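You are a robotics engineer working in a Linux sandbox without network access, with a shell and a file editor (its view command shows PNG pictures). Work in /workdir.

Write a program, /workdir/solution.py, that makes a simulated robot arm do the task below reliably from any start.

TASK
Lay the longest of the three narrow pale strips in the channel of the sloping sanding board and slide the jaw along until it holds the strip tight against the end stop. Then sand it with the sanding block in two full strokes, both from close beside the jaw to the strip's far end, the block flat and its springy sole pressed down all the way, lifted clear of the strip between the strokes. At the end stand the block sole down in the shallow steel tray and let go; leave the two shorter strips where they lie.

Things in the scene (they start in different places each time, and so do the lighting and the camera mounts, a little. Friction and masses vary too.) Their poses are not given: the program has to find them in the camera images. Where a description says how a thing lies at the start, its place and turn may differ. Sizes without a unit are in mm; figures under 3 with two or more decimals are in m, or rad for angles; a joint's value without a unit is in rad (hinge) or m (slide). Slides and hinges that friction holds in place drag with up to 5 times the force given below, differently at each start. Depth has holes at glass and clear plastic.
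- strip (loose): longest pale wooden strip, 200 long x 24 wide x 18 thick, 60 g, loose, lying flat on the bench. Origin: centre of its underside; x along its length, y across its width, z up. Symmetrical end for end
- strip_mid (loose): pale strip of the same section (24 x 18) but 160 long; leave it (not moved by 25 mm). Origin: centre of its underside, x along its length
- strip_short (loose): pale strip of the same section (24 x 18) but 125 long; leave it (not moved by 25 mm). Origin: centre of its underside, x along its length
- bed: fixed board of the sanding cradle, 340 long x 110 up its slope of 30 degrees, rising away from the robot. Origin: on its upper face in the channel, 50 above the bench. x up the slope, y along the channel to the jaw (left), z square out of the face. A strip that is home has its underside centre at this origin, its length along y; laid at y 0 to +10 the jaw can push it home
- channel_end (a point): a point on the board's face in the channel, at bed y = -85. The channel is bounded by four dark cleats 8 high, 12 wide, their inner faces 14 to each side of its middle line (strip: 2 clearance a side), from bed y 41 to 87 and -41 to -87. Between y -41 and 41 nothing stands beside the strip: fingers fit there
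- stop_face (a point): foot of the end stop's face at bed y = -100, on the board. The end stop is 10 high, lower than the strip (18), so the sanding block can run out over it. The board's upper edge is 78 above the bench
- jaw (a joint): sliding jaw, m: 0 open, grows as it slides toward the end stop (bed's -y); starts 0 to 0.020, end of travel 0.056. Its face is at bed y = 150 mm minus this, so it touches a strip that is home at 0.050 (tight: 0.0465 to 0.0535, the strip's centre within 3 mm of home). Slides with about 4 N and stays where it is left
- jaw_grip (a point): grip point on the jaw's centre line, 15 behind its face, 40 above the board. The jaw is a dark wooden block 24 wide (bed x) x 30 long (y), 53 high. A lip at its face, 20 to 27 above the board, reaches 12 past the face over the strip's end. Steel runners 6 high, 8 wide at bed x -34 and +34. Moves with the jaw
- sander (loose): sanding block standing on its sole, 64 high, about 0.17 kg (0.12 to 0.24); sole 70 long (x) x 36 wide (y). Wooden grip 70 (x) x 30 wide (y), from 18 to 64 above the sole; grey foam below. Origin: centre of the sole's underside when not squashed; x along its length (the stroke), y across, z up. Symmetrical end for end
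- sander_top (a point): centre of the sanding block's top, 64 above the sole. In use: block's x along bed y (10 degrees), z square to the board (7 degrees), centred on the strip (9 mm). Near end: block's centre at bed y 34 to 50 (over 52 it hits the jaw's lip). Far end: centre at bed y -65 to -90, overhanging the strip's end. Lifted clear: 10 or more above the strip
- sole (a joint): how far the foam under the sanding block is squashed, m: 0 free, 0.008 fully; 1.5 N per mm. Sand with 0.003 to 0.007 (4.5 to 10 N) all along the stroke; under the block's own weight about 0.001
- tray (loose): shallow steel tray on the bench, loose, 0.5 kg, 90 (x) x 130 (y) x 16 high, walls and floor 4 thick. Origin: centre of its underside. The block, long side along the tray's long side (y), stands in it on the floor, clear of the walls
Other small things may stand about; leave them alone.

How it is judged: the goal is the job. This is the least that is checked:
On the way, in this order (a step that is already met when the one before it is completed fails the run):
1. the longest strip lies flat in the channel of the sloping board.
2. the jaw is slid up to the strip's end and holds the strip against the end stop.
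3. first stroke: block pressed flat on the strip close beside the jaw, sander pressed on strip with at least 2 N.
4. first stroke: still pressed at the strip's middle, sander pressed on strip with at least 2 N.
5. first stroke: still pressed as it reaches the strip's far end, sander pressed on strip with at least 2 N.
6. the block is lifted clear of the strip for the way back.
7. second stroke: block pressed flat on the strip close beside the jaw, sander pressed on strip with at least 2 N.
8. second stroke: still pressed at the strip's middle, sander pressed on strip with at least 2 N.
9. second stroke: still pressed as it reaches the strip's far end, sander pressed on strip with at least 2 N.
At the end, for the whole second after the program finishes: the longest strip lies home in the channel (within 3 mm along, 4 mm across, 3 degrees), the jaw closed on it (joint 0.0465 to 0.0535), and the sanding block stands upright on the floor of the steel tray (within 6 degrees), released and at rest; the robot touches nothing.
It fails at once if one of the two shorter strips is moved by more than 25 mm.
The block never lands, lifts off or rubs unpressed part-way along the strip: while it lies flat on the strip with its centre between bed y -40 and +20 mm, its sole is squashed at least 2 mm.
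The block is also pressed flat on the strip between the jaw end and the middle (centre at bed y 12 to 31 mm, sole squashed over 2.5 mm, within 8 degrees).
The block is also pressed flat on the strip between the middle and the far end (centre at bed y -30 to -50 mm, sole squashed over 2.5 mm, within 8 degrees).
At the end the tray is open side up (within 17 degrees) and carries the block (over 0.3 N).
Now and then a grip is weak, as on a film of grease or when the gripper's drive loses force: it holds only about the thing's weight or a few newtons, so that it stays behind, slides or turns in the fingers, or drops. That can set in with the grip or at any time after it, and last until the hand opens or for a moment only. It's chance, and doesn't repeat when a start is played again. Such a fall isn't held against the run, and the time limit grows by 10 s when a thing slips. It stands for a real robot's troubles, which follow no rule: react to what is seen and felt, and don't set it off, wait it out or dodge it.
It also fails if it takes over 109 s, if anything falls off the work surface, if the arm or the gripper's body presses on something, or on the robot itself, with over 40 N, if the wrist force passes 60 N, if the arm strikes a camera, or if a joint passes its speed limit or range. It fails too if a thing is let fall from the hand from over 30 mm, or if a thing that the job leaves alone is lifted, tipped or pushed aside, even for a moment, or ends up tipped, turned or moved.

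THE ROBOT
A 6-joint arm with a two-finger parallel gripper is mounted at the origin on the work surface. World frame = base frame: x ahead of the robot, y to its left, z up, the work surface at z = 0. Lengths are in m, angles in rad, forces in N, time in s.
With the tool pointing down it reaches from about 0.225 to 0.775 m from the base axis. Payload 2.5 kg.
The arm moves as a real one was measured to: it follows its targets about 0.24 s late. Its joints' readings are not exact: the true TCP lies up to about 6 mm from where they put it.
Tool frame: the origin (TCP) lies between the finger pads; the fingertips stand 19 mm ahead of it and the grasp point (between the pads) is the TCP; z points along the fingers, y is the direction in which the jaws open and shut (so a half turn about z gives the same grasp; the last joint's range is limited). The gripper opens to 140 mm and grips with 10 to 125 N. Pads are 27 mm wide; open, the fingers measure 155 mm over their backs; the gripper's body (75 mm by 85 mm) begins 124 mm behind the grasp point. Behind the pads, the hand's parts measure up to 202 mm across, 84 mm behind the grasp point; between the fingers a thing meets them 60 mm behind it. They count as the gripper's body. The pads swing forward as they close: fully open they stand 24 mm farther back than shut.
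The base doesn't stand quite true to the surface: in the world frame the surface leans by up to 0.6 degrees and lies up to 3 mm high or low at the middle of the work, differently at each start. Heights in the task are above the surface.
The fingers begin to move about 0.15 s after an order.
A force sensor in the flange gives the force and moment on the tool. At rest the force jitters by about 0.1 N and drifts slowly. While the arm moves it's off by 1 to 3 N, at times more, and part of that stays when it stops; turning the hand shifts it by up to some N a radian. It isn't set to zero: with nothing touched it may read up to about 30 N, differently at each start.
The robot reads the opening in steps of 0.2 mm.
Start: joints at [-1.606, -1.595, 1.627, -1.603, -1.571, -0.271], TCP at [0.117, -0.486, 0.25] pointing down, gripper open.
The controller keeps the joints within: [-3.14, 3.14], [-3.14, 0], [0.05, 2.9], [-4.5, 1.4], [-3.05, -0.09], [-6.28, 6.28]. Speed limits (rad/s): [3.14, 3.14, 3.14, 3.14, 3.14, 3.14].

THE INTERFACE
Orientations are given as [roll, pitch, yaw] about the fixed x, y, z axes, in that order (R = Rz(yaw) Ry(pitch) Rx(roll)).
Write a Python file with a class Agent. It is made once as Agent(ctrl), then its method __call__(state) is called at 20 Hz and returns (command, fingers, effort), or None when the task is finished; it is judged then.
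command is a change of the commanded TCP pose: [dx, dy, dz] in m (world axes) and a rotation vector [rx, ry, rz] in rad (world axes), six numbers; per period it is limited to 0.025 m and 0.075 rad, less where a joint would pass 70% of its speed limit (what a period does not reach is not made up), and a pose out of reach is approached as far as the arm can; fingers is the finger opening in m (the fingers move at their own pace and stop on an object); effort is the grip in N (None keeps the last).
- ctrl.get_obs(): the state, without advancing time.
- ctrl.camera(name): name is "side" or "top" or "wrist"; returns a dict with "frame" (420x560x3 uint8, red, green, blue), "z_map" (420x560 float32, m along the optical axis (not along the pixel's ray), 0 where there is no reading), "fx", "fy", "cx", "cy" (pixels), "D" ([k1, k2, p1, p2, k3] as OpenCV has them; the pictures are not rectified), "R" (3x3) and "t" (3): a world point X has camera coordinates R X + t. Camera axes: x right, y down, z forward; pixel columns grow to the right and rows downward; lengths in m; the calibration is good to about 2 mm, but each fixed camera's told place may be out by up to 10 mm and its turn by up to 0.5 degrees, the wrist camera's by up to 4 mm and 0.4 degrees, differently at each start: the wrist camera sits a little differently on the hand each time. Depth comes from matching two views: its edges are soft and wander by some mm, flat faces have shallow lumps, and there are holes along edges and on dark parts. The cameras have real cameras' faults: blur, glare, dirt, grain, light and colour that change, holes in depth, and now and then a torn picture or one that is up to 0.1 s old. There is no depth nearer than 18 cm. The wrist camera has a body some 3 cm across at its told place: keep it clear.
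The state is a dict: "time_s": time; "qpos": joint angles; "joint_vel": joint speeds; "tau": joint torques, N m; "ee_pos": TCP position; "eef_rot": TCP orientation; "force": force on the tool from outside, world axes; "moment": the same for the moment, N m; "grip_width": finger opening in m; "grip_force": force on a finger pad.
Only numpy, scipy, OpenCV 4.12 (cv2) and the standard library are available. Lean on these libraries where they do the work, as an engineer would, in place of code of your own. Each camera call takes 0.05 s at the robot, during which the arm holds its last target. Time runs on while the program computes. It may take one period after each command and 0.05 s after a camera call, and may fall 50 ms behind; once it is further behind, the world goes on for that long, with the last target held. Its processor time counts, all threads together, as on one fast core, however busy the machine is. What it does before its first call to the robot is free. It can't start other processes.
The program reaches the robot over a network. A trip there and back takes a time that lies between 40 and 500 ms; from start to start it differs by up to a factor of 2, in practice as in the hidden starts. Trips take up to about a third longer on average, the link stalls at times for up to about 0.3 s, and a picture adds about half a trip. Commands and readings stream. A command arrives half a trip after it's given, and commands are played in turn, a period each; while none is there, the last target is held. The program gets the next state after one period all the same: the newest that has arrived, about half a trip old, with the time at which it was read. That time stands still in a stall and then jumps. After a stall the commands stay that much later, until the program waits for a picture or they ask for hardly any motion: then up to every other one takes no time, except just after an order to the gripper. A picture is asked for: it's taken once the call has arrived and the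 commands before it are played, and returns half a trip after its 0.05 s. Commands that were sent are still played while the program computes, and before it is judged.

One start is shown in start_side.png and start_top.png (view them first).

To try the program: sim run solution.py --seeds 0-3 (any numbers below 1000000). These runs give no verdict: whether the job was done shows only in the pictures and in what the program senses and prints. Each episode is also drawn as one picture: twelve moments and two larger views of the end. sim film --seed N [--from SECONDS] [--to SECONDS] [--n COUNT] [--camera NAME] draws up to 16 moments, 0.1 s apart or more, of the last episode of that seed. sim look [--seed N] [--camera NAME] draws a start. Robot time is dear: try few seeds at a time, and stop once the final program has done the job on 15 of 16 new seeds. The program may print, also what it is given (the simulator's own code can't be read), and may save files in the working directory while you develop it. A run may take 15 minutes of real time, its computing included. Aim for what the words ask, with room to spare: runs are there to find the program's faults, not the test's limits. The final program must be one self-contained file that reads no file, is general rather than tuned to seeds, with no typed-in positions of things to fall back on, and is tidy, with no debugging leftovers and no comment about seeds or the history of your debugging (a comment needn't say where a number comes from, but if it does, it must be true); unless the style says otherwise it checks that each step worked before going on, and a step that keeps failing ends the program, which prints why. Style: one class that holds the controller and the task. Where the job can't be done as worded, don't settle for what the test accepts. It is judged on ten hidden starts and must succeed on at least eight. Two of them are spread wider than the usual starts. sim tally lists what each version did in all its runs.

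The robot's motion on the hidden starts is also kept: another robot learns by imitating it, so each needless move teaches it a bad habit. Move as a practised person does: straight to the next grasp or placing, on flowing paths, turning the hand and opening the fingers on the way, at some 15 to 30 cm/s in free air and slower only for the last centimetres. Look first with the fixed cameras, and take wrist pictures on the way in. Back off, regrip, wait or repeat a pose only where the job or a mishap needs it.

```bash
cd /workdir; ls -la; sim --help; nproc; python3 --version; python3 -c "import numpy, scipy, cv2; print(numpy.__version__, scipy.__version__, cv2.__version__)"
```

View /workdir/start_side.png

View /workdir/start_top.png

```text
total 700
drwxr-xr-x  3 agent agent   4096 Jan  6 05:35 .
drwxr-xr-x 23 root  root    4096 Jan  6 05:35 ..
drwxr-xr-x  2 agent agent   4096 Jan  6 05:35 pics
-rw-r--r--  1 agent agent 300336 Jan  1  1970 start_side.png
-rw-r--r--  1 agent agent 397696 Jan  1  1970 start_top.png
usage: sim [-h] {run,look,film,tally} ...

positional arguments:
  {run,look,film,tally}

options:
  -h, --help            show this help message and exit
4
Python 3.13.15
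2.3.5 1.16.1 4.12.0
```

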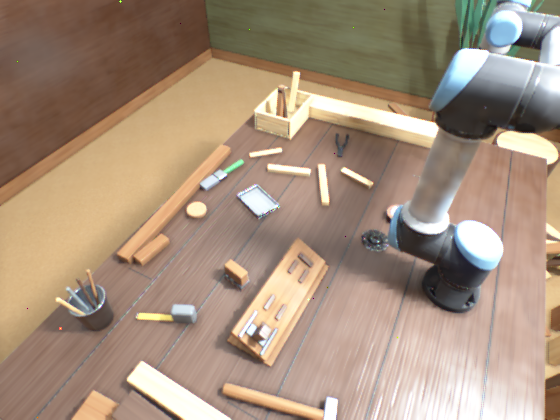

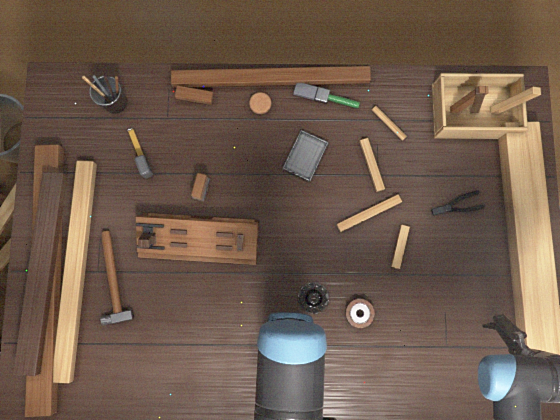

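```bash
cd /workdir; for c in run look film tally; do sim $c --help; done; ls pics; sim tally; for s in 0 1 2 3; do sim look --seed $s --camera top; done; ls -la pics
```

```text
usage: sim run [-h] [--seeds SEEDS] [--film] program

positional arguments:
  program

options:
  -h, --help     show this help message and exit
  --seeds SEEDS
  --film
usage: sim look [-h] [--seed SEED] [--camera CAMERA]

options:
  -h, --help       show this help message and exit
  --seed SEED
  --camera CAMERA
usage: sim film [-h] [--seed SEED] [--from START] [--to STOP] [--n N]
                [--camera CAMERA]

options:
  -h, --help       show this help message and exit
  --seed SEED
  --from START
  --to STOP
  --n N
  --camera CAMERA
usage: sim tally [-h] [program]

positional arguments:
  program

options:
  -h, --help  show this help message and exit
no runs yet
picture: /workdir/pics/look_1.png
picture: /workdir/pics/look_2.png
picture: /workdir/pics/look_3.png
picture: /workdir/pics/look_4.png
total 1328
drwxr-xr-x 2 agent agent   4096 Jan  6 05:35 .
drwxr-xr-x 3 agent agent   4096 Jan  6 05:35 ..
-rw-r--r-- 1 agent agent 277081 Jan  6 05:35 look_1.png
-rw-r--r-- 1 agent agent 281679 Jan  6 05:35 look_2.png
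-rw-r--r-- 1 agent agent 435407 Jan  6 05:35 look_3.png
-rw-r--r-- 1 agent agent 348842 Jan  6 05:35 look_4.png
```

View /workdir/pics/look_1.png

View /workdir/pics/look_2.png

View /workdir/pics/look_3.png

View /workdir/pics/look_4.png

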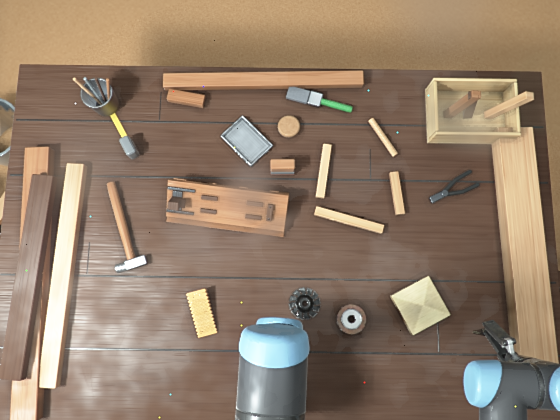

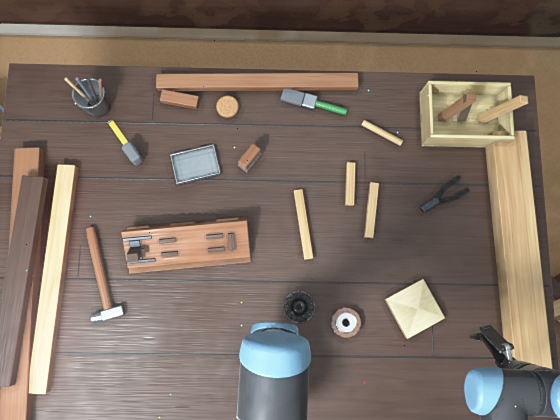

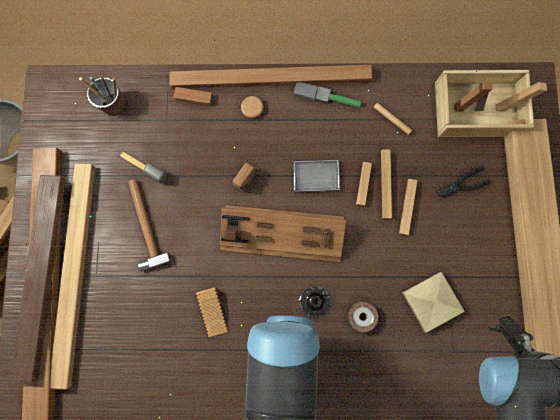

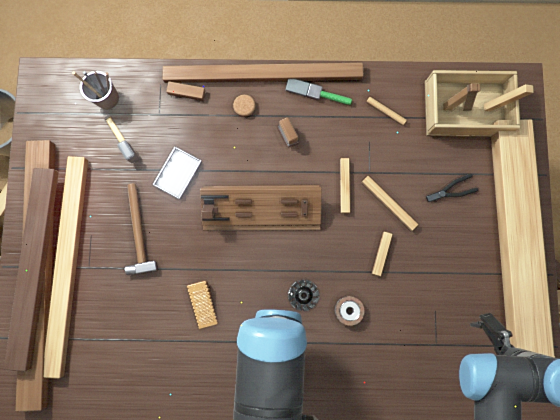

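```bash
mkdir -p /workdir/dev/data; cd /workdir; cat > dev/grab.py <<'E'
import numpy as np, pickle, os, time
class Agent:
    def __init__(s, ctrl):
        s.c=ctrl
    def __call__(s, st):
        out={'st':st}
        ts=[]
        for k in ['top','side','wrist','top','side','top']:
            out.setdefault(k,[]).append(s.c.camera(k)); ts.append(s.c.get_obs()['time_s'])
        n=len(os.listdir('/workdir/dev/data'))
        pickle.dump(out,open(f'/workdir/dev/data/g{n:03d}.pkl','wb'))
        print(n,ts)
        if n==0: print(st); print({k:{a:b for a,b in out[k][0].items() if a not in('frame','z_map')} for k in ['top','side','wrist']})
        return None
E
time sim run dev/grab.py --seeds 0-0; ls dev/data
```

```text
seed 0: ran (3.93 s)
  peaks (forces smoothed over 0.04 s; joint_speed as a share of its limit): {'wrist_N': 0.03, 'joint_speed': 0.0}
  printed:
    0 [0.2667, 0.7, 1.15, 1.6083, 2.05, 2.4833]
    {'time_s': 0.0, 'qpos': array([-1.606296, -1.5945  ,  1.6272  , -1.6035  , -1.5708  , -0.271308]), 'joint_vel': array([ 0.00125211, -0.00054986, -0.00093848, -0.00050804, -0.00071023,
           -0.0001198 ]), 'tau': array([-7.36542778e-02, -2.25256002e+01, -2.37065079e+01, -2.63761729e+00,
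            7.47054689e-03,  1.41674825e-03]), 'ee_pos': array([ 0.11681712, -0.48617092,  0.25019886]), 'eef_rot': array([ 3.14158813e+00, -2.55445470e-06, -1.33498800e+00]), 'force': array([ 2.94527907,  4.81158119, -8.00522422]), 'moment': array([ 0.16630698, -0.02260268,  0.04816799]), 'grip_force': 0.0, 'grip_width': 0.140008}
    {'top': {'fx': 530.705, 'fy': 530.0866666666667, 'cx': 275.78999999999996, 'cy': 196.6783333333333, 'D': array([0., 0., 0., 0., 0.]), 'R': array([[ 0.00804629, -0.99995707, -0.00459614],
           [-0.98313942, -0.00707112, -0.18272078],
           [ 0.18268043,  0.00598887, -0.9831541 ]]), 't': array([6.18859609e-04, 5.38100820e-01, 1.45410842e+00])}, 'side': {'fx': 372.05875, 'fy': 372.05875, 'cx': 277.77625, 'cy': 208.594375, 'D': array([0., 0., 0., 0., 0.]), 'R': array([[-0.89143852, -0.4531257 , -0.0038042 ],
           [-0.32816964,  0.65135489, -0.68413558],
           [ 0.3124773 , -0.60861638, -0.72934494]]), 't': array([0.47746191, 0.22159982, 1.07138209])}, 'wrist': {'fx': 342.44, 'fy': 342.04625000000004, 'cx': 282.32625, 'cy': 209.6225, 'D': array([-5.458e-02,  6.029e-02,  8.000e-05,  9.400e-04, -1.958e-02]), 'R': array([[-9.72273348e-01, -2.33847233e-01, -9.53968771e-05],
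           [-2.28652073e-01,  9.50587611e-01,  2.10003389e-01],
           [-4.90180283e-02,  2.04202511e-01, -9.77700653e-01]]), 't': array([0.00666374, 0.46100505, 0.56659599])}}
1 run
g000.pkl

real	0m3.883s
user	0m0.018s
sys	0m0.005s
```

```bash
cd /workdir; sed -i "s/\['top','side','wrist','top','side','top'\]/['top','side','top']/; /if n==0/d" dev/grab.py; sim run dev/grab.py --seeds 1-15 | grep -v peaks | grep -v printed; ls pics
```

```bash
cd /workdir; cat > dev/v.py <<'E'
import numpy as np,cv2,pickle,sys
def load(n): return pickle.load(open(f'/workdir/dev/data/g{n:03d}.pkl','rb'))
def cloud(c):
    h,w=c['z_map'].shape
    u,v=np.meshgrid(np.arange(w),np.arange(h))
    K=np.array([[c['fx'],0,c['cx']],[0,c['fy'],c['cy']],[0,0,1]])
    n=cv2.undistortPoints(np.stack([u,v],-1).reshape(-1,1,2).astype(np.float64),K,np.array(c['D'])).reshape(h,w,2)
    z=c['z_map']
    P=np.dstack([n*z[...,None],z])
    return (P-c['t'])@c['R'], z>0
if __name__=='__main__':
    d=load(int(sys.argv[1]))
    ims=[]
    for k in ['top','side']:
        c=d[k][0]; P,ok=cloud(c)
        print(k,-c['R'].T@c['t'])
        hm=cv2.applyColorMap(np.clip((P[...,2]+.02)/.12*255,0,255).astype(np.uint8),cv2.COLORMAP_TURBO); hm[~ok]=0
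        sl=(slice(60,320),slice(110,460)) if k=='top' else (slice(120,380),slice(100,450))
        ims.append(np.hstack([c['frame'][sl][...,::-1],hm[sl]]))
    cv2.imwrite('/workdir/dev/o.png',cv2.resize(np.vstack(ims),None,fx=2.3,fy=2.3,interpolation=cv2.INTER_CUBIC))
E
python3 dev/v.py 0
```

View /workdir/dev/o.png

```text
seed 1: ran (2.08 s)
    2 [0.1833, 0.45, 0.7167]
seed 2: ran (2.23 s)
    1 [0.2167, 0.5, 0.8417]
seed 3: ran (2.48 s)
    3 [0.275, 0.6833, 1.075]
seed 4: ran (2.17 s)
    4 [0.2083, 0.4917, 0.7833]
seed 5: ran (2.14 s)
    7 [0.1917, 0.4833, 0.7667]
seed 6: ran (2.09 s)
    6 [0.175, 0.45, 0.725]
seed 7: ran (2.16 s)
    5 [0.2, 0.4917, 0.7833]
seed 8: ran (2.11 s)
    8 [0.1917, 0.4583, 0.7417]
seed 9: ran (2.16 s)
    9 [0.2083, 0.4917, 0.7833]
seed 10: ran (2.58 s)
    11 [0.2917, 0.6833, 1.1667]
seed 11: ran (2.26 s)
    10 [0.2167, 0.5583, 0.8667]
seed 12: ran (2.31 s)
    12 [0.2417, 0.5583, 0.9167]
seed 13: ran (2.53 s)
    14 [0.25, 0.6833, 1.1083]
seed 14: ran (2.11 s)
    13 [0.1917, 0.475, 0.7333]
seed 15: ran (2.16 s)
    15 [0.2, 0.5167, 0.7833]
15 run
look_1.png
look_2.png
look_3.png
look_4.png
```

```text
top [ 0.26338599 -0.00428465  1.52793771]
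side [0.16356768 0.72407083 0.93482779]
```

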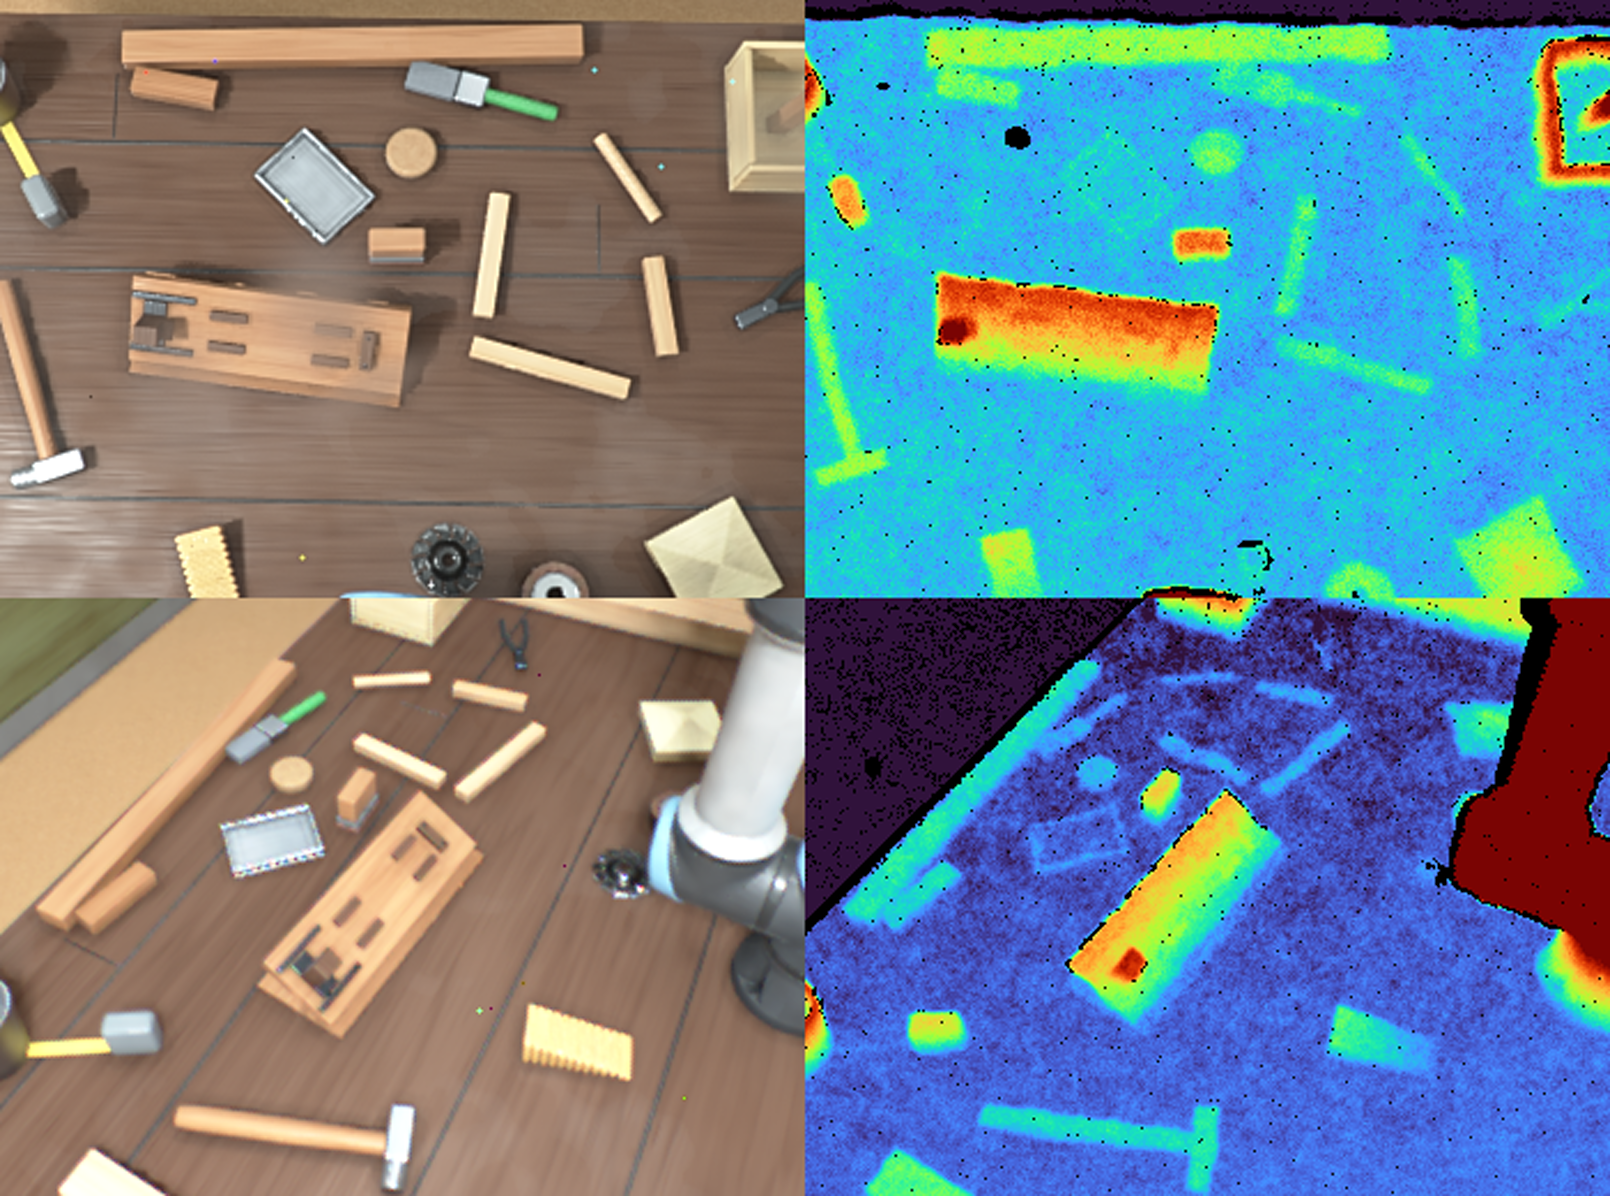

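```bash
cd /workdir/dev; cat > m.py <<'E'
from v import *
ims=[load(n)['top'][0]['frame'][50:330,80:480,::-1] for n in range(16)]
cv2.imwrite('o.png',np.vstack([np.hstack(ims[i*4:i*4+4]) for i in range(4)]))
ims=[load(n)['side'][0]['frame'][110:390,80:480,::-1] for n in range(16)]
cv2.imwrite('o2.png',np.vstack([np.hstack(ims[i*4:i*4+4]) for i in range(4)]))
E
python3 m.py
```

View /workdir/dev/o.png

View /workdir/dev/o2.png

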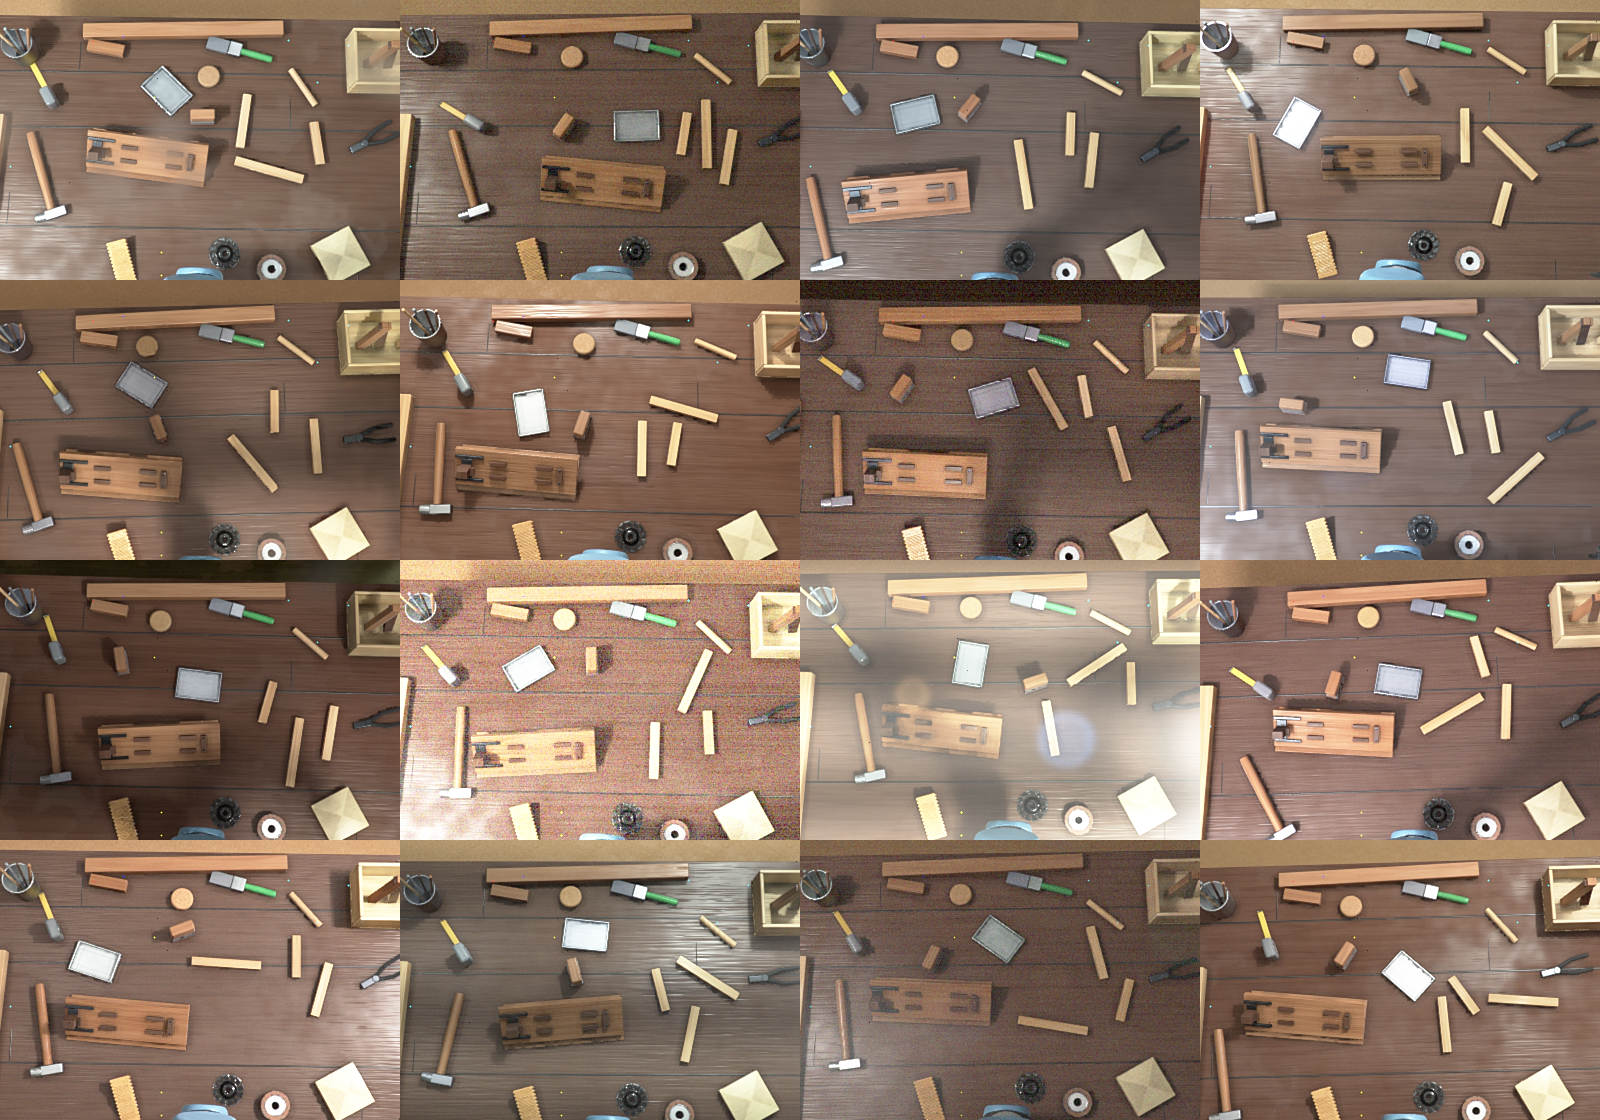

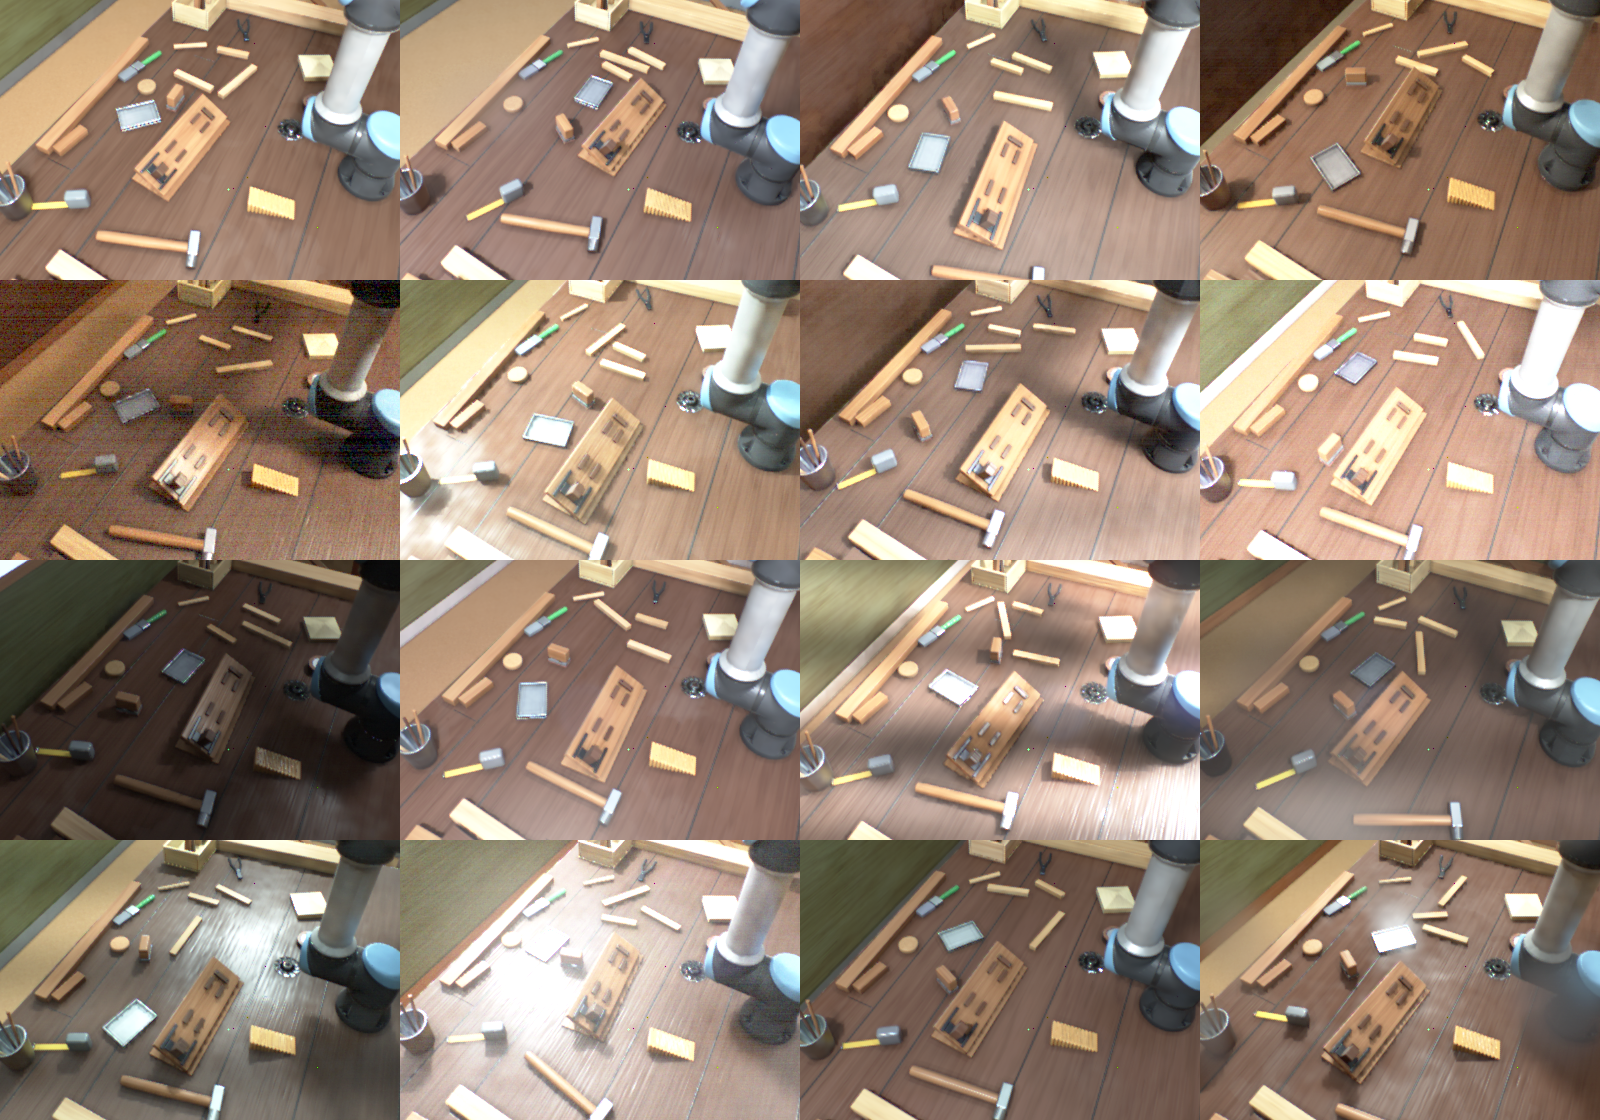

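```bash
cd /workdir/dev; cat > c.py <<'E'
from v import *
from scipy import ndimage
import time
def plane(P,ok):
    m=ok&(P[...,0]>.2)&(P[...,0]<.8)&(abs(P[...,1])<.45)&(abs(P[...,2])<.04)
    p=P[m][::3]; A=np.c_[p[:,:2],np.ones(len(p))]
    c=np.array([0,0,np.median(p[:,2])])
    for tol in(.012,.006,.005,.004):
        k=abs(p[:,2]-A@c)<tol; c=np.linalg.lstsq(A[k],p[k,2],rcond=None)[0]
    return c
def proj(c,X):
    p=X@c['R'].T+c['t']; return (p[...,0]/p[...,2]*c['fx']+c['cx']).astype('f4'),(p[...,1]/p[...,2]*c['fy']+c['cy']).astype('f4')
if __name__=='__main__':
  ims=[]
  for n in range(16):
    c=load(n)['top'][0]; P,ok=cloud(c); pl=plane(P,ok)
    H=P[...,2]-P[...,:2]@pl[:2]-pl[2]; H[~ok]=0
    xs,ys=np.meshgrid(np.arange(.9,.2,-.0025),np.arange(.5,-.5,-.0025),indexing='ij')
    u,v=proj(c,np.dstack([xs,ys,xs*pl[0]+ys*pl[1]+pl[2]+.018]))
    h=cv2.remap(H.astype('f4'),u,v,1)
    print(n,pl.round(4),ok.mean().round(2))
    ims.append(cv2.applyColorMap(np.clip((h+.005)/.035*255,0,255).astype(np.uint8),cv2.COLORMAP_TURBO))
  cv2.imwrite('o.png',np.vstack([np.hstack(ims[i*4:i*4+4]) for i in range(4)]))
E
python3 c.py
```

View /workdir/dev/o.png

```text
0 [-0.0042  0.0053  0.0113] 0.95
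1 [0.0015 0.0081 0.0063] 0.96
2 [-0.0094  0.0075  0.0057] 0.95
3 [ 0.0065 -0.0016 -0.0012] 0.96
4 [-0.0087  0.0005 -0.0007] 0.96
5 [ 0.0096  0.0068 -0.0014] 0.96
6 [-0.0055 -0.0024  0.01  ] 0.94
7 [ 0.      0.008  -0.0022] 0.95
8 [-0.004  -0.0021  0.0087] 0.94
9 [-0.0053 -0.0047  0.0049] 0.95
10 [-0.0022 -0.005  -0.0048] 0.94
11 [-0.0104  0.0121 -0.0008] 0.95
12 [ 0.0094  0.0008 -0.0072] 0.96
13 [ 0.005  -0.0055 -0.0009] 0.96
14 [0.001  0.0062 0.0065] 0.96
15 [-0.0026  0.0095 -0.0002] 0.96
```

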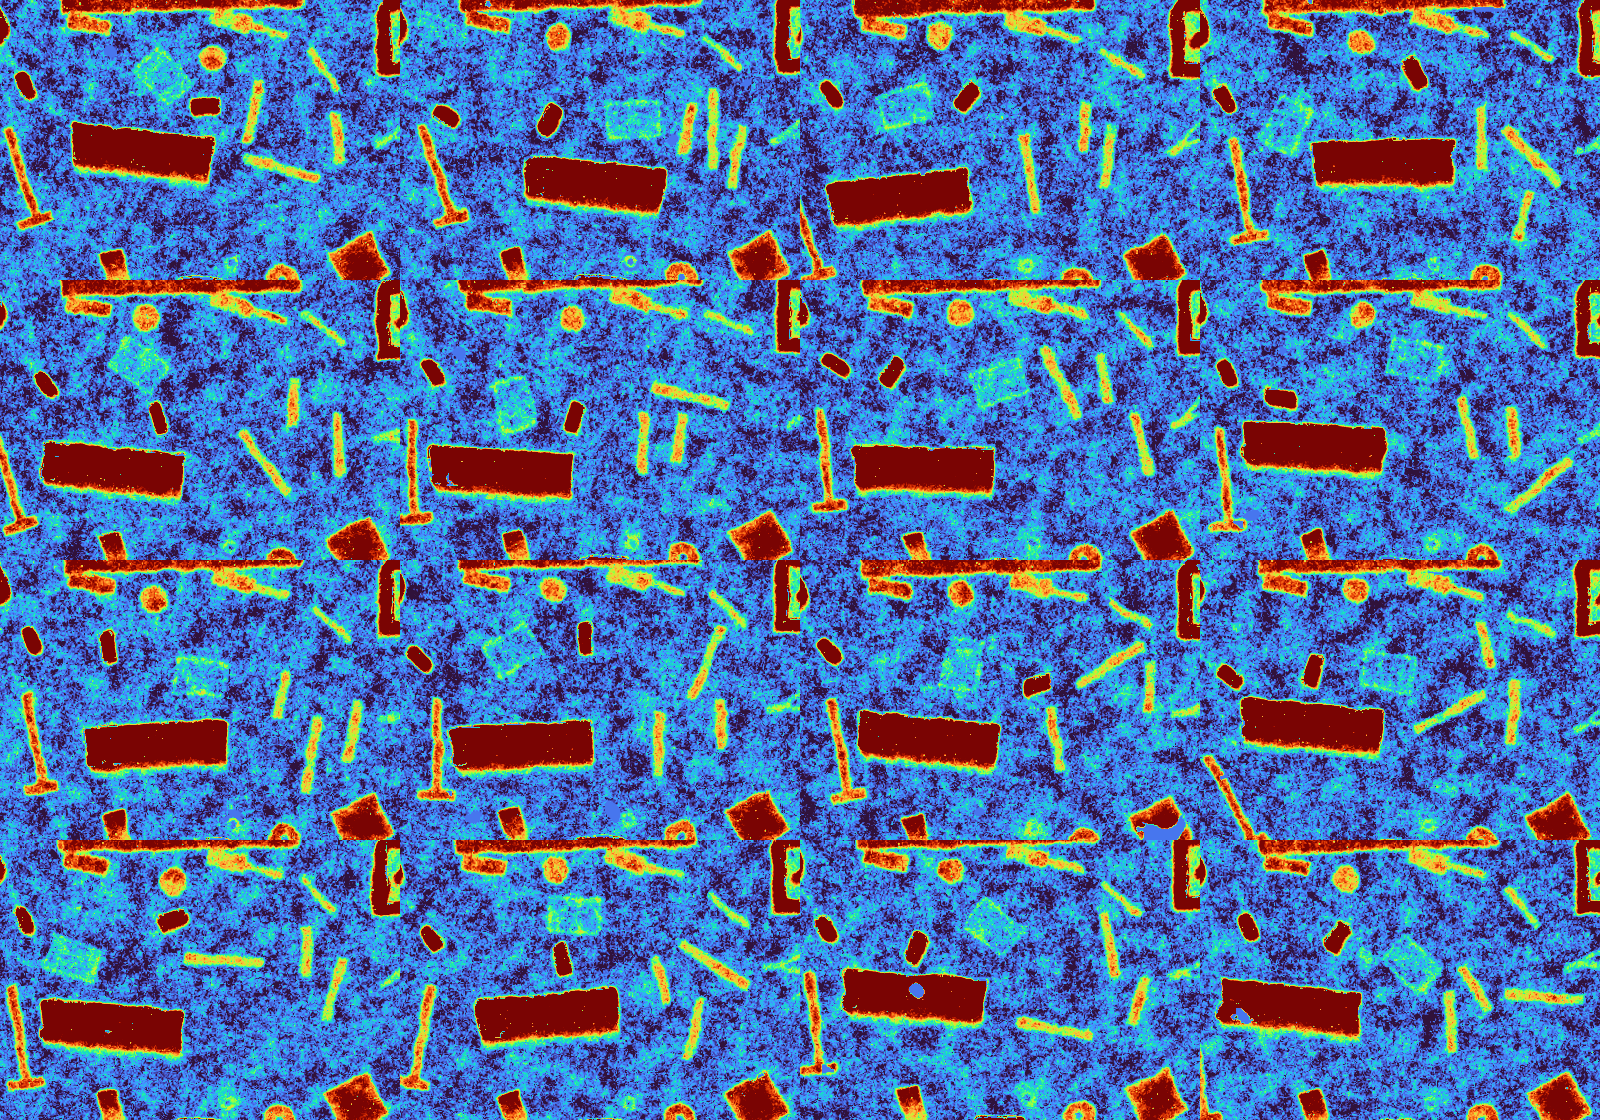

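```bash
cd /workdir/dev; cat > c2.py <<'E'
from c import *
cv2.setNumThreads(1)
G=.004
X0,Y0,NX,NY=.15,-.6,180,300
def maps(c):
    P,ok=cloud(c); pl=plane(P,ok)
    H=P[...,2]-P[...,:2]@pl[:2]-pl[2]
    ok&=(H>-.02)&(H<.15)
    i=np.rint((P[...,0]-X0)/G).astype(int); j=np.rint((P[...,1]-Y0)/G).astype(int)
    ok&=(i>=0)&(i<NX)&(j>=0)&(j<NY)
    k=(i*NY+j)[ok]
    f=cv2.GaussianBlur(c['frame'],(0,0),1).astype('f4')+8
    warm=(f[...,0]-f[...,2])/(f[...,0]+f[...,2])
    sm=lambda w: cv2.GaussianBlur(np.bincount(k,w,NX*NY).reshape(NX,NY).astype('f4'),(0,0),.6)
    n=sm(None)
    return sm(H[ok])/(n+1e-6),sm(warm[ok])/(n+1e-6),(n>.2).astype('f4')
def box(x,y,a,b,s=.005):
    return np.clip((a/2-abs(x))/(2*s)+.5,0,1)*np.clip((b/2-abs(y))/(2*s)+.5,0,1)
shapes=dict(
 strip=(lambda x,y:(.018*box(x,y,.2,.024),box(x,y,.25,.06)),.13,np.arange(0,180,5)),
 block=(lambda x,y:(.064*box(x,y,.07,.032),box(x,y,.11,.07)),.07,np.arange(0,180,10)),
 tray=(lambda x,y:(.008*box(x,y,.09,.13)-.004*box(x,y,.07,.11),box(x,y,.13,.17)),.11,np.arange(0,180,10)),
 bed=(lambda x,y:((.05+x*.577)*box(x,y-.03,.095,.34),box(x,y-.03,.12,.38)),.23,np.arange(-40,41,4)))
def match(H,W,name):
    f,r,angs=shapes[name]; n=int(r/G); u,v=np.mgrid[-n:n+1,-n:n+1]*G
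    best=np.full(H.shape,9,'f4'); ba=np.zeros(H.shape)
    F=lambda a,k: cv2.filter2D(a,-1,k.astype('f4'),borderType=cv2.BORDER_CONSTANT)
    for a in np.radians(angs):
        t,w=f(u*np.cos(a)+v*np.sin(a),-u*np.sin(a)+v*np.cos(a))
        e=(w*t*t).sum()
        cost=(F(W*H*H,w)-2*F(W*H,w*t)+F(.5+.5*W,w*t*t))/e
        m=cost<best; best[m]=cost[m]; ba[m]=a
    out=[]
    for _ in range(2):
        i,j=np.unravel_index(best.argmin(),best.shape); out.append((X0+i*G,Y0+j*G,ba[i,j],best[i,j])); best[max(i-10,0):i+10,max(j-10,0):j+10]=9
    return out
if __name__=='__main__':
  ims=[]
  for n in range(16):
    t=time.process_time()
    c=load(n)['top'][0]; H,C,W=maps(c); s=f'{n:2d} {time.process_time()-t:.2f}'
    for k in shapes:
        t=time.process_time();o=match(H,W,k)
        wm=lambda o:C[int((o[0]-X0)/G+.5),int((o[1]-Y0)/G+.5)]
        s+=f' |{k} {o[0][0]:.3f} {o[0][1]:6.3f} {np.degrees(o[0][2]):3.0f} c{o[0][3]:.2f}/{o[1][3]:.2f} w{wm(o[0]):.2f}/{wm(o[1]):.2f} t{time.process_time()-t:.2f}'
    print(s,np.median(C[W>0]).round(2))
E
python3 c2.py
```

```text
 0 0.16 |strip 0.150 -0.600 140 c0.02/0.13 w0.00/0.14 t0.35 |block 0.630 -0.012  90 c0.08/0.08 w0.23/0.00 t0.12 |tray 0.150 -0.600  50 c0.20/0.33 w0.00/0.14 t0.14 |bed 0.866 -0.600 -40 c0.02/0.08 w0.22/0.00 t0.14 0.15
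 1 0.03 |strip 0.150 -0.600 140 c0.02/0.11 w0.00/0.26 t0.32 |block 0.150  0.596  40 c0.08/0.08 w0.21/0.00 t0.12 |tray 0.866  0.408 100 c0.38/0.40 w0.16/0.22 t0.15 |bed 0.866 -0.600 -40 c0.03/0.08 w0.17/0.00 t0.14 0.19
 2 0.03 |strip 0.150 -0.600 130 c0.03/0.08 w0.00/0.11 t0.33 |block 0.654  0.084 140 c0.07/0.08 w0.24/0.00 t0.12 |tray 0.154 -0.596  30 c0.25/0.30 w0.00/0.13 t0.15 |bed 0.866 -0.600 -40 c0.02/0.05 w0.17/0.19 t0.14 0.1
 3 0.03 |strip 0.150 -0.600 140 c0.03/0.14 w0.00/0.18 t0.33 |block 0.714 -0.036  30 c0.08/0.08 w0.23/0.00 t0.12 |tray 0.150 -0.600  50 c0.18/0.31 w0.00/0.18 t0.15 |bed 0.866 -0.600 -36 c0.03/0.08 w0.25/0.00 t0.14 0.16
 4 0.03 |strip 0.150 -0.600 120 c0.03/0.12 w0.00/0.21 t0.33 |block 0.554  0.104  20 c0.07/0.07 w0.28/0.22 t0.12 |tray 0.150 -0.600  50 c0.21/0.36 w0.00/0.20 t0.15 |bed 0.866 -0.600 -40 c0.02/0.06 w0.22/0.25 t0.15 0.18
 5 0.03 |strip 0.150 -0.600 140 c0.03/0.14 w0.00/0.20 t0.34 |block 0.554  0.064 160 c0.04/0.09 w0.24/0.25 t0.13 |tray 0.150 -0.600  40 c0.25/0.49 w0.00/0.27 t0.15 |bed 0.866 -0.600 -40 c0.02/0.08 w0.26/0.29 t0.15 0.23
 6 0.03 |strip 0.646 -0.152  25 c0.13/0.23 w0.22/0.22 t0.36 |block 0.666  0.268 150 c0.07/0.09 w0.31/-0.03 t0.13 |tray 0.646  0.004  20 c0.41/0.43 w0.00/0.21 t0.16 |bed 0.866 -0.600 -40 c0.02/0.08 w0.22/0.25 t0.15 0.18
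 7 0.03 |strip 0.390 -0.352 130 c0.13/0.13 w0.11/0.01 t0.35 |block 0.150  0.596  50 c0.05/0.06 w0.00/0.14 t0.13 |tray 0.150  0.064  30 c0.43/0.53 w0.00/0.02 t0.16 |bed 0.866 -0.600 -40 c0.01/0.06 w0.14/0.12 t0.15 0.1
 8 0.03 |strip 0.150 -0.600 110 c0.10/0.11 w0.00/0.22 t0.35 |block 0.678  0.228  10 c0.07/0.10 w0.27/-0.03 t0.13 |tray 0.150  0.380 160 c0.45/0.50 w0.22/0.25 t0.16 |bed 0.866 -0.600 -40 c0.03/0.08 w0.22/0.00 t0.15 0.23
 9 0.03 |strip 0.150 -0.600 120 c0.03/0.17 w0.00/0.04 t0.35 |block 0.702  0.040   0 c0.07/0.08 w0.17/0.01 t0.14 |tray 0.290 -0.600   0 c0.33/0.45 w0.22/0.13 t0.16 |bed 0.866 -0.600 -36 c0.03/0.07 w0.15/0.00 t0.16 0.18
10 0.03 |strip 0.150 -0.600 140 c0.03/0.16 w0.00/0.02 t0.36 |block 0.586 -0.092 110 c0.07/0.08 w0.19/0.00 t0.13 |tray 0.154 -0.600   0 c0.24/0.41 w0.00/0.01 t0.16 |bed 0.866 -0.600 -40 c0.05/0.08 w0.07/0.03 t0.16 0.09
11 0.03 |strip 0.150 -0.600 125 c0.09/0.11 w0.00/0.09 t0.36 |block 0.622  0.216 170 c0.08/0.10 w0.28/0.09 t0.14 |tray 0.150  0.244  90 c0.43/0.44 w0.12/0.17 t0.17 |bed 0.866 -0.600 -36 c0.04/0.07 w0.24/0.00 t0.17 0.16
12 0.03 |strip 0.150 -0.600 130 c0.03/0.11 w0.00/0.16 t0.38 |block 0.698  0.068 110 c0.08/0.09 w0.27/0.00 t0.14 |tray 0.606  0.320 160 c0.45/0.62 w-0.00/0.16 t0.17 |bed 0.866 -0.600 -36 c0.02/0.07 w0.16/0.00 t0.17 0.15
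13 0.03 |strip 0.150 -0.600 135 c0.02/0.11 w0.00/0.12 t0.38 |block 0.598  0.096  10 c0.06/0.08 w0.20/0.00 t0.15 |tray 0.150 -0.600  70 c0.36/0.49 w0.00/0.13 t0.17 |bed 0.866 -0.600 -40 c0.02/0.07 w0.14/0.22 t0.17 0.11
14 0.03 |strip 0.150 -0.600 130 c0.02/0.07 w0.00/0.13 t0.38 |block 0.150 -0.600 130 c0.08/0.09 w0.00/0.22 t0.14 |tray 0.866 -0.332   0 c0.37/0.43 w0.17/0.19 t0.17 |bed 0.866 -0.600 -40 c0.02/0.08 w0.18/0.00 t0.17 0.16
15 0.03 |strip 0.150 -0.600 140 c0.02/0.11 w0.00/0.12 t0.39 |block 0.150 -0.600 140 c0.08/0.09 w0.00/0.26 t0.14 |tray 0.166 -0.600  30 c0.23/0.35 w0.00/0.17 t0.17 |bed 0.866 -0.600 -40 c0.03/0.07 w0.16/0.00 t0.17 0.19
```

```bash
cd /workdir/dev; cat > c3.py <<'E'
from c2 import *
from scipy import fft
def match(H,C,W,name):
    f,r,angs=shapes[name]; n=int(r/G); u,v=np.mgrid[-n:n+1,-n:n+1]*G
    C=np.clip(C-np.median(C[W>0]),-.15,.05)*W
    S=fft.rfft2(np.array([W*H*H,W*H,W,C],'f4'))
    costs=[]
    for a in np.radians(angs):
        t,w=f(u*np.cos(a)+v*np.sin(a),-u*np.sin(a)+v*np.cos(a))
        e=(w*t*t).sum(); ins=t/t.sum(); ring=w*(t==0); ring/=ring.sum()
        col=dict(strip=-ins,block=-2*ins,tray=4*(ins-ring),bed=0*ins)[name]
        K=fft.rfft2(np.array([w/e,-2*w*t/e,.5*w*t*t/e,col],'f4'),s=H.shape)
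        costs.append(fft.irfft2((S*K.conj()).sum(0),s=H.shape)+.5)
    costs=np.roll(costs,(n,n),(1,2))
    xs,ys=np.mgrid[:NX,:NY]*G; rr=np.hypot(xs+X0,ys+Y0); costs[:,(rr<.25)|(rr>.82)]=9
    best=costs.min(0); ba=np.radians(angs)[costs.argmin(0)]
    out=[]
    for _ in range(2):
        i,j=np.unravel_index(best.argmin(),best.shape); out.append((X0+i*G,Y0+j*G,ba[i,j],best[i,j])); best[max(i-10,0):i+10,max(j-10,0):j+10]=9
    return out
if __name__=='__main__':
  ims=[]
  for n in range(16):
    t=time.process_time()
    c=load(n)['top'][0]; H,C,W=maps(c); s=f'{n:2d} {time.process_time()-t:.2f}'
    for k in shapes:
        t=time.process_time();o=match(H,C,W,k)
        s+=f' |{k} {o[0][0]:.3f} {o[0][1]:6.3f} {np.degrees(o[0][2]):3.0f} c{o[0][3]:5.2f}/{o[1][3]:5.2f} t{time.process_time()-t:.2f}'
    print(s)
E
python3 c3.py
```

```text
 0 0.20 |strip 0.482 -0.204  75 c 0.13/ 0.25 t0.04 |block 0.634 -0.012  90 c-0.01/ 0.32 t0.02 |tray 0.714  0.096 130 c-0.16/ 0.47 t0.02 |bed 0.514  0.116  -8 c 0.11/ 0.25 t0.02
 1 0.03 |strip 0.582 -0.284   0 c 0.06/ 0.25 t0.03 |block 0.598  0.124 150 c 0.02/ 0.24 t0.02 |tray 0.606 -0.084   0 c-0.08/ 0.59 t0.02 |bed 0.438 -0.016  -4 c 0.11/ 0.26 t0.02
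 2 0.03 |strip 0.466 -0.076  10 c 0.05/ 0.23 t0.03 |block 0.654  0.084 140 c-0.02/ 0.31 t0.02 |tray 0.638  0.240  20 c 0.02/ 0.59 t0.02 |bed 0.410  0.220   8 c 0.11/ 0.25 t0.02
 3 0.03 |strip 0.510 -0.332  45 c 0.10/ 0.17 t0.03 |block 0.714 -0.036  30 c-0.00/ 0.25 t0.02 |tray 0.590  0.284  60 c 0.35/ 0.79 t0.02 |bed 0.494  0.012   0 c 0.11/ 0.26 t0.02
 4 0.03 |strip 0.446 -0.160  35 c 0.09/ 0.24 t0.03 |block 0.554  0.104  20 c-0.02/ 0.25 t0.02 |tray 0.694  0.156 150 c 0.01/ 0.81 t0.02 |bed 0.426  0.184  -4 c 0.10/ 0.23 t0.02
 5 0.03 |strip 0.614 -0.224  75 c 0.15/ 0.27 t0.03 |block 0.554  0.064 160 c 0.03/ 0.28 t0.02 |tray 0.594  0.220 100 c 0.00/ 0.59 t0.02 |bed 0.418  0.216  -4 c 0.12/ 0.25 t0.02
 6 0.03 |strip 0.646 -0.152  25 c 0.09/ 0.20 t0.03 |block 0.666  0.268 150 c-0.02/ 0.25 t0.02 |tray 0.646  0.004  20 c-0.13/ 0.55 t0.02 |bed 0.426  0.160   0 c 0.10/ 0.26 t0.02
 7 0.03 |strip 0.390 -0.352 130 c 0.12/ 0.28 t0.03 |block 0.602  0.296  80 c 0.02/ 0.29 t0.02 |tray 0.706 -0.040 170 c 0.08/ 0.70 t0.02 |bed 0.482  0.184  -4 c 0.13/ 0.27 t0.02
 8 0.03 |strip 0.414 -0.280 170 c 0.13/ 0.29 t0.03 |block 0.682  0.232  10 c 0.03/ 0.25 t0.02 |tray 0.614  0.000 170 c 0.02/ 0.69 t0.02 |bed 0.438  0.080   4 c 0.11/ 0.25 t0.02
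 9 0.03 |strip 0.646 -0.268 160 c 0.28/ 0.32 t0.03 |block 0.702  0.040   0 c 0.06/ 0.35 t0.02 |tray 0.678  0.224  30 c-0.00/ 0.58 t0.02 |bed 0.438  0.164   4 c 0.11/ 0.24 t0.02
10 0.03 |strip 0.642 -0.276 120 c 0.13/ 0.30 t0.03 |block 0.586 -0.092 110 c-0.01/ 0.25 t0.02 |tray 0.642  0.096  80 c 0.22/ 0.68 t0.02 |bed 0.450  0.148  -4 c 0.11/ 0.27 t0.02
11 0.03 |strip 0.522 -0.124 120 c 0.20/ 0.22 t0.03 |block 0.622  0.216 170 c-0.02/ 0.35 t0.02 |tray 0.626  0.032 170 c 0.07/ 0.64 t0.02 |bed 0.482  0.188  -4 c 0.11/ 0.24 t0.02
12 0.03 |strip 0.602 -0.060  85 c 0.09/ 0.24 t0.03 |block 0.698  0.068 110 c-0.01/ 0.24 t0.02 |tray 0.606  0.320 160 c-0.06/ 0.61 t0.02 |bed 0.430  0.188  -4 c 0.11/ 0.24 t0.02
13 0.03 |strip 0.590 -0.288  55 c 0.11/ 0.19 t0.04 |block 0.598  0.096  10 c-0.03/ 0.27 t0.02 |tray 0.718  0.064   0 c 0.07/ 0.70 t0.02 |bed 0.466  0.100   8 c 0.14/ 0.27 t0.02
14 0.03 |strip 0.430 -0.136  80 c 0.05/ 0.13 t0.04 |block 0.630  0.208 160 c 0.01/ 0.31 t0.02 |tray 0.686  0.016 140 c-0.14/ 0.54 t0.02 |bed 0.506  0.184  -4 c 0.12/ 0.26 t0.02
15 0.03 |strip 0.510 -0.360  85 c 0.13/ 0.23 t0.03 |block 0.654  0.156 150 c 0.01/ 0.25 t0.02 |tray 0.594 -0.028 140 c 0.13/ 0.83 t0.02 |bed 0.478  0.240  -4 c 0.12/ 0.25 t0.02
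```

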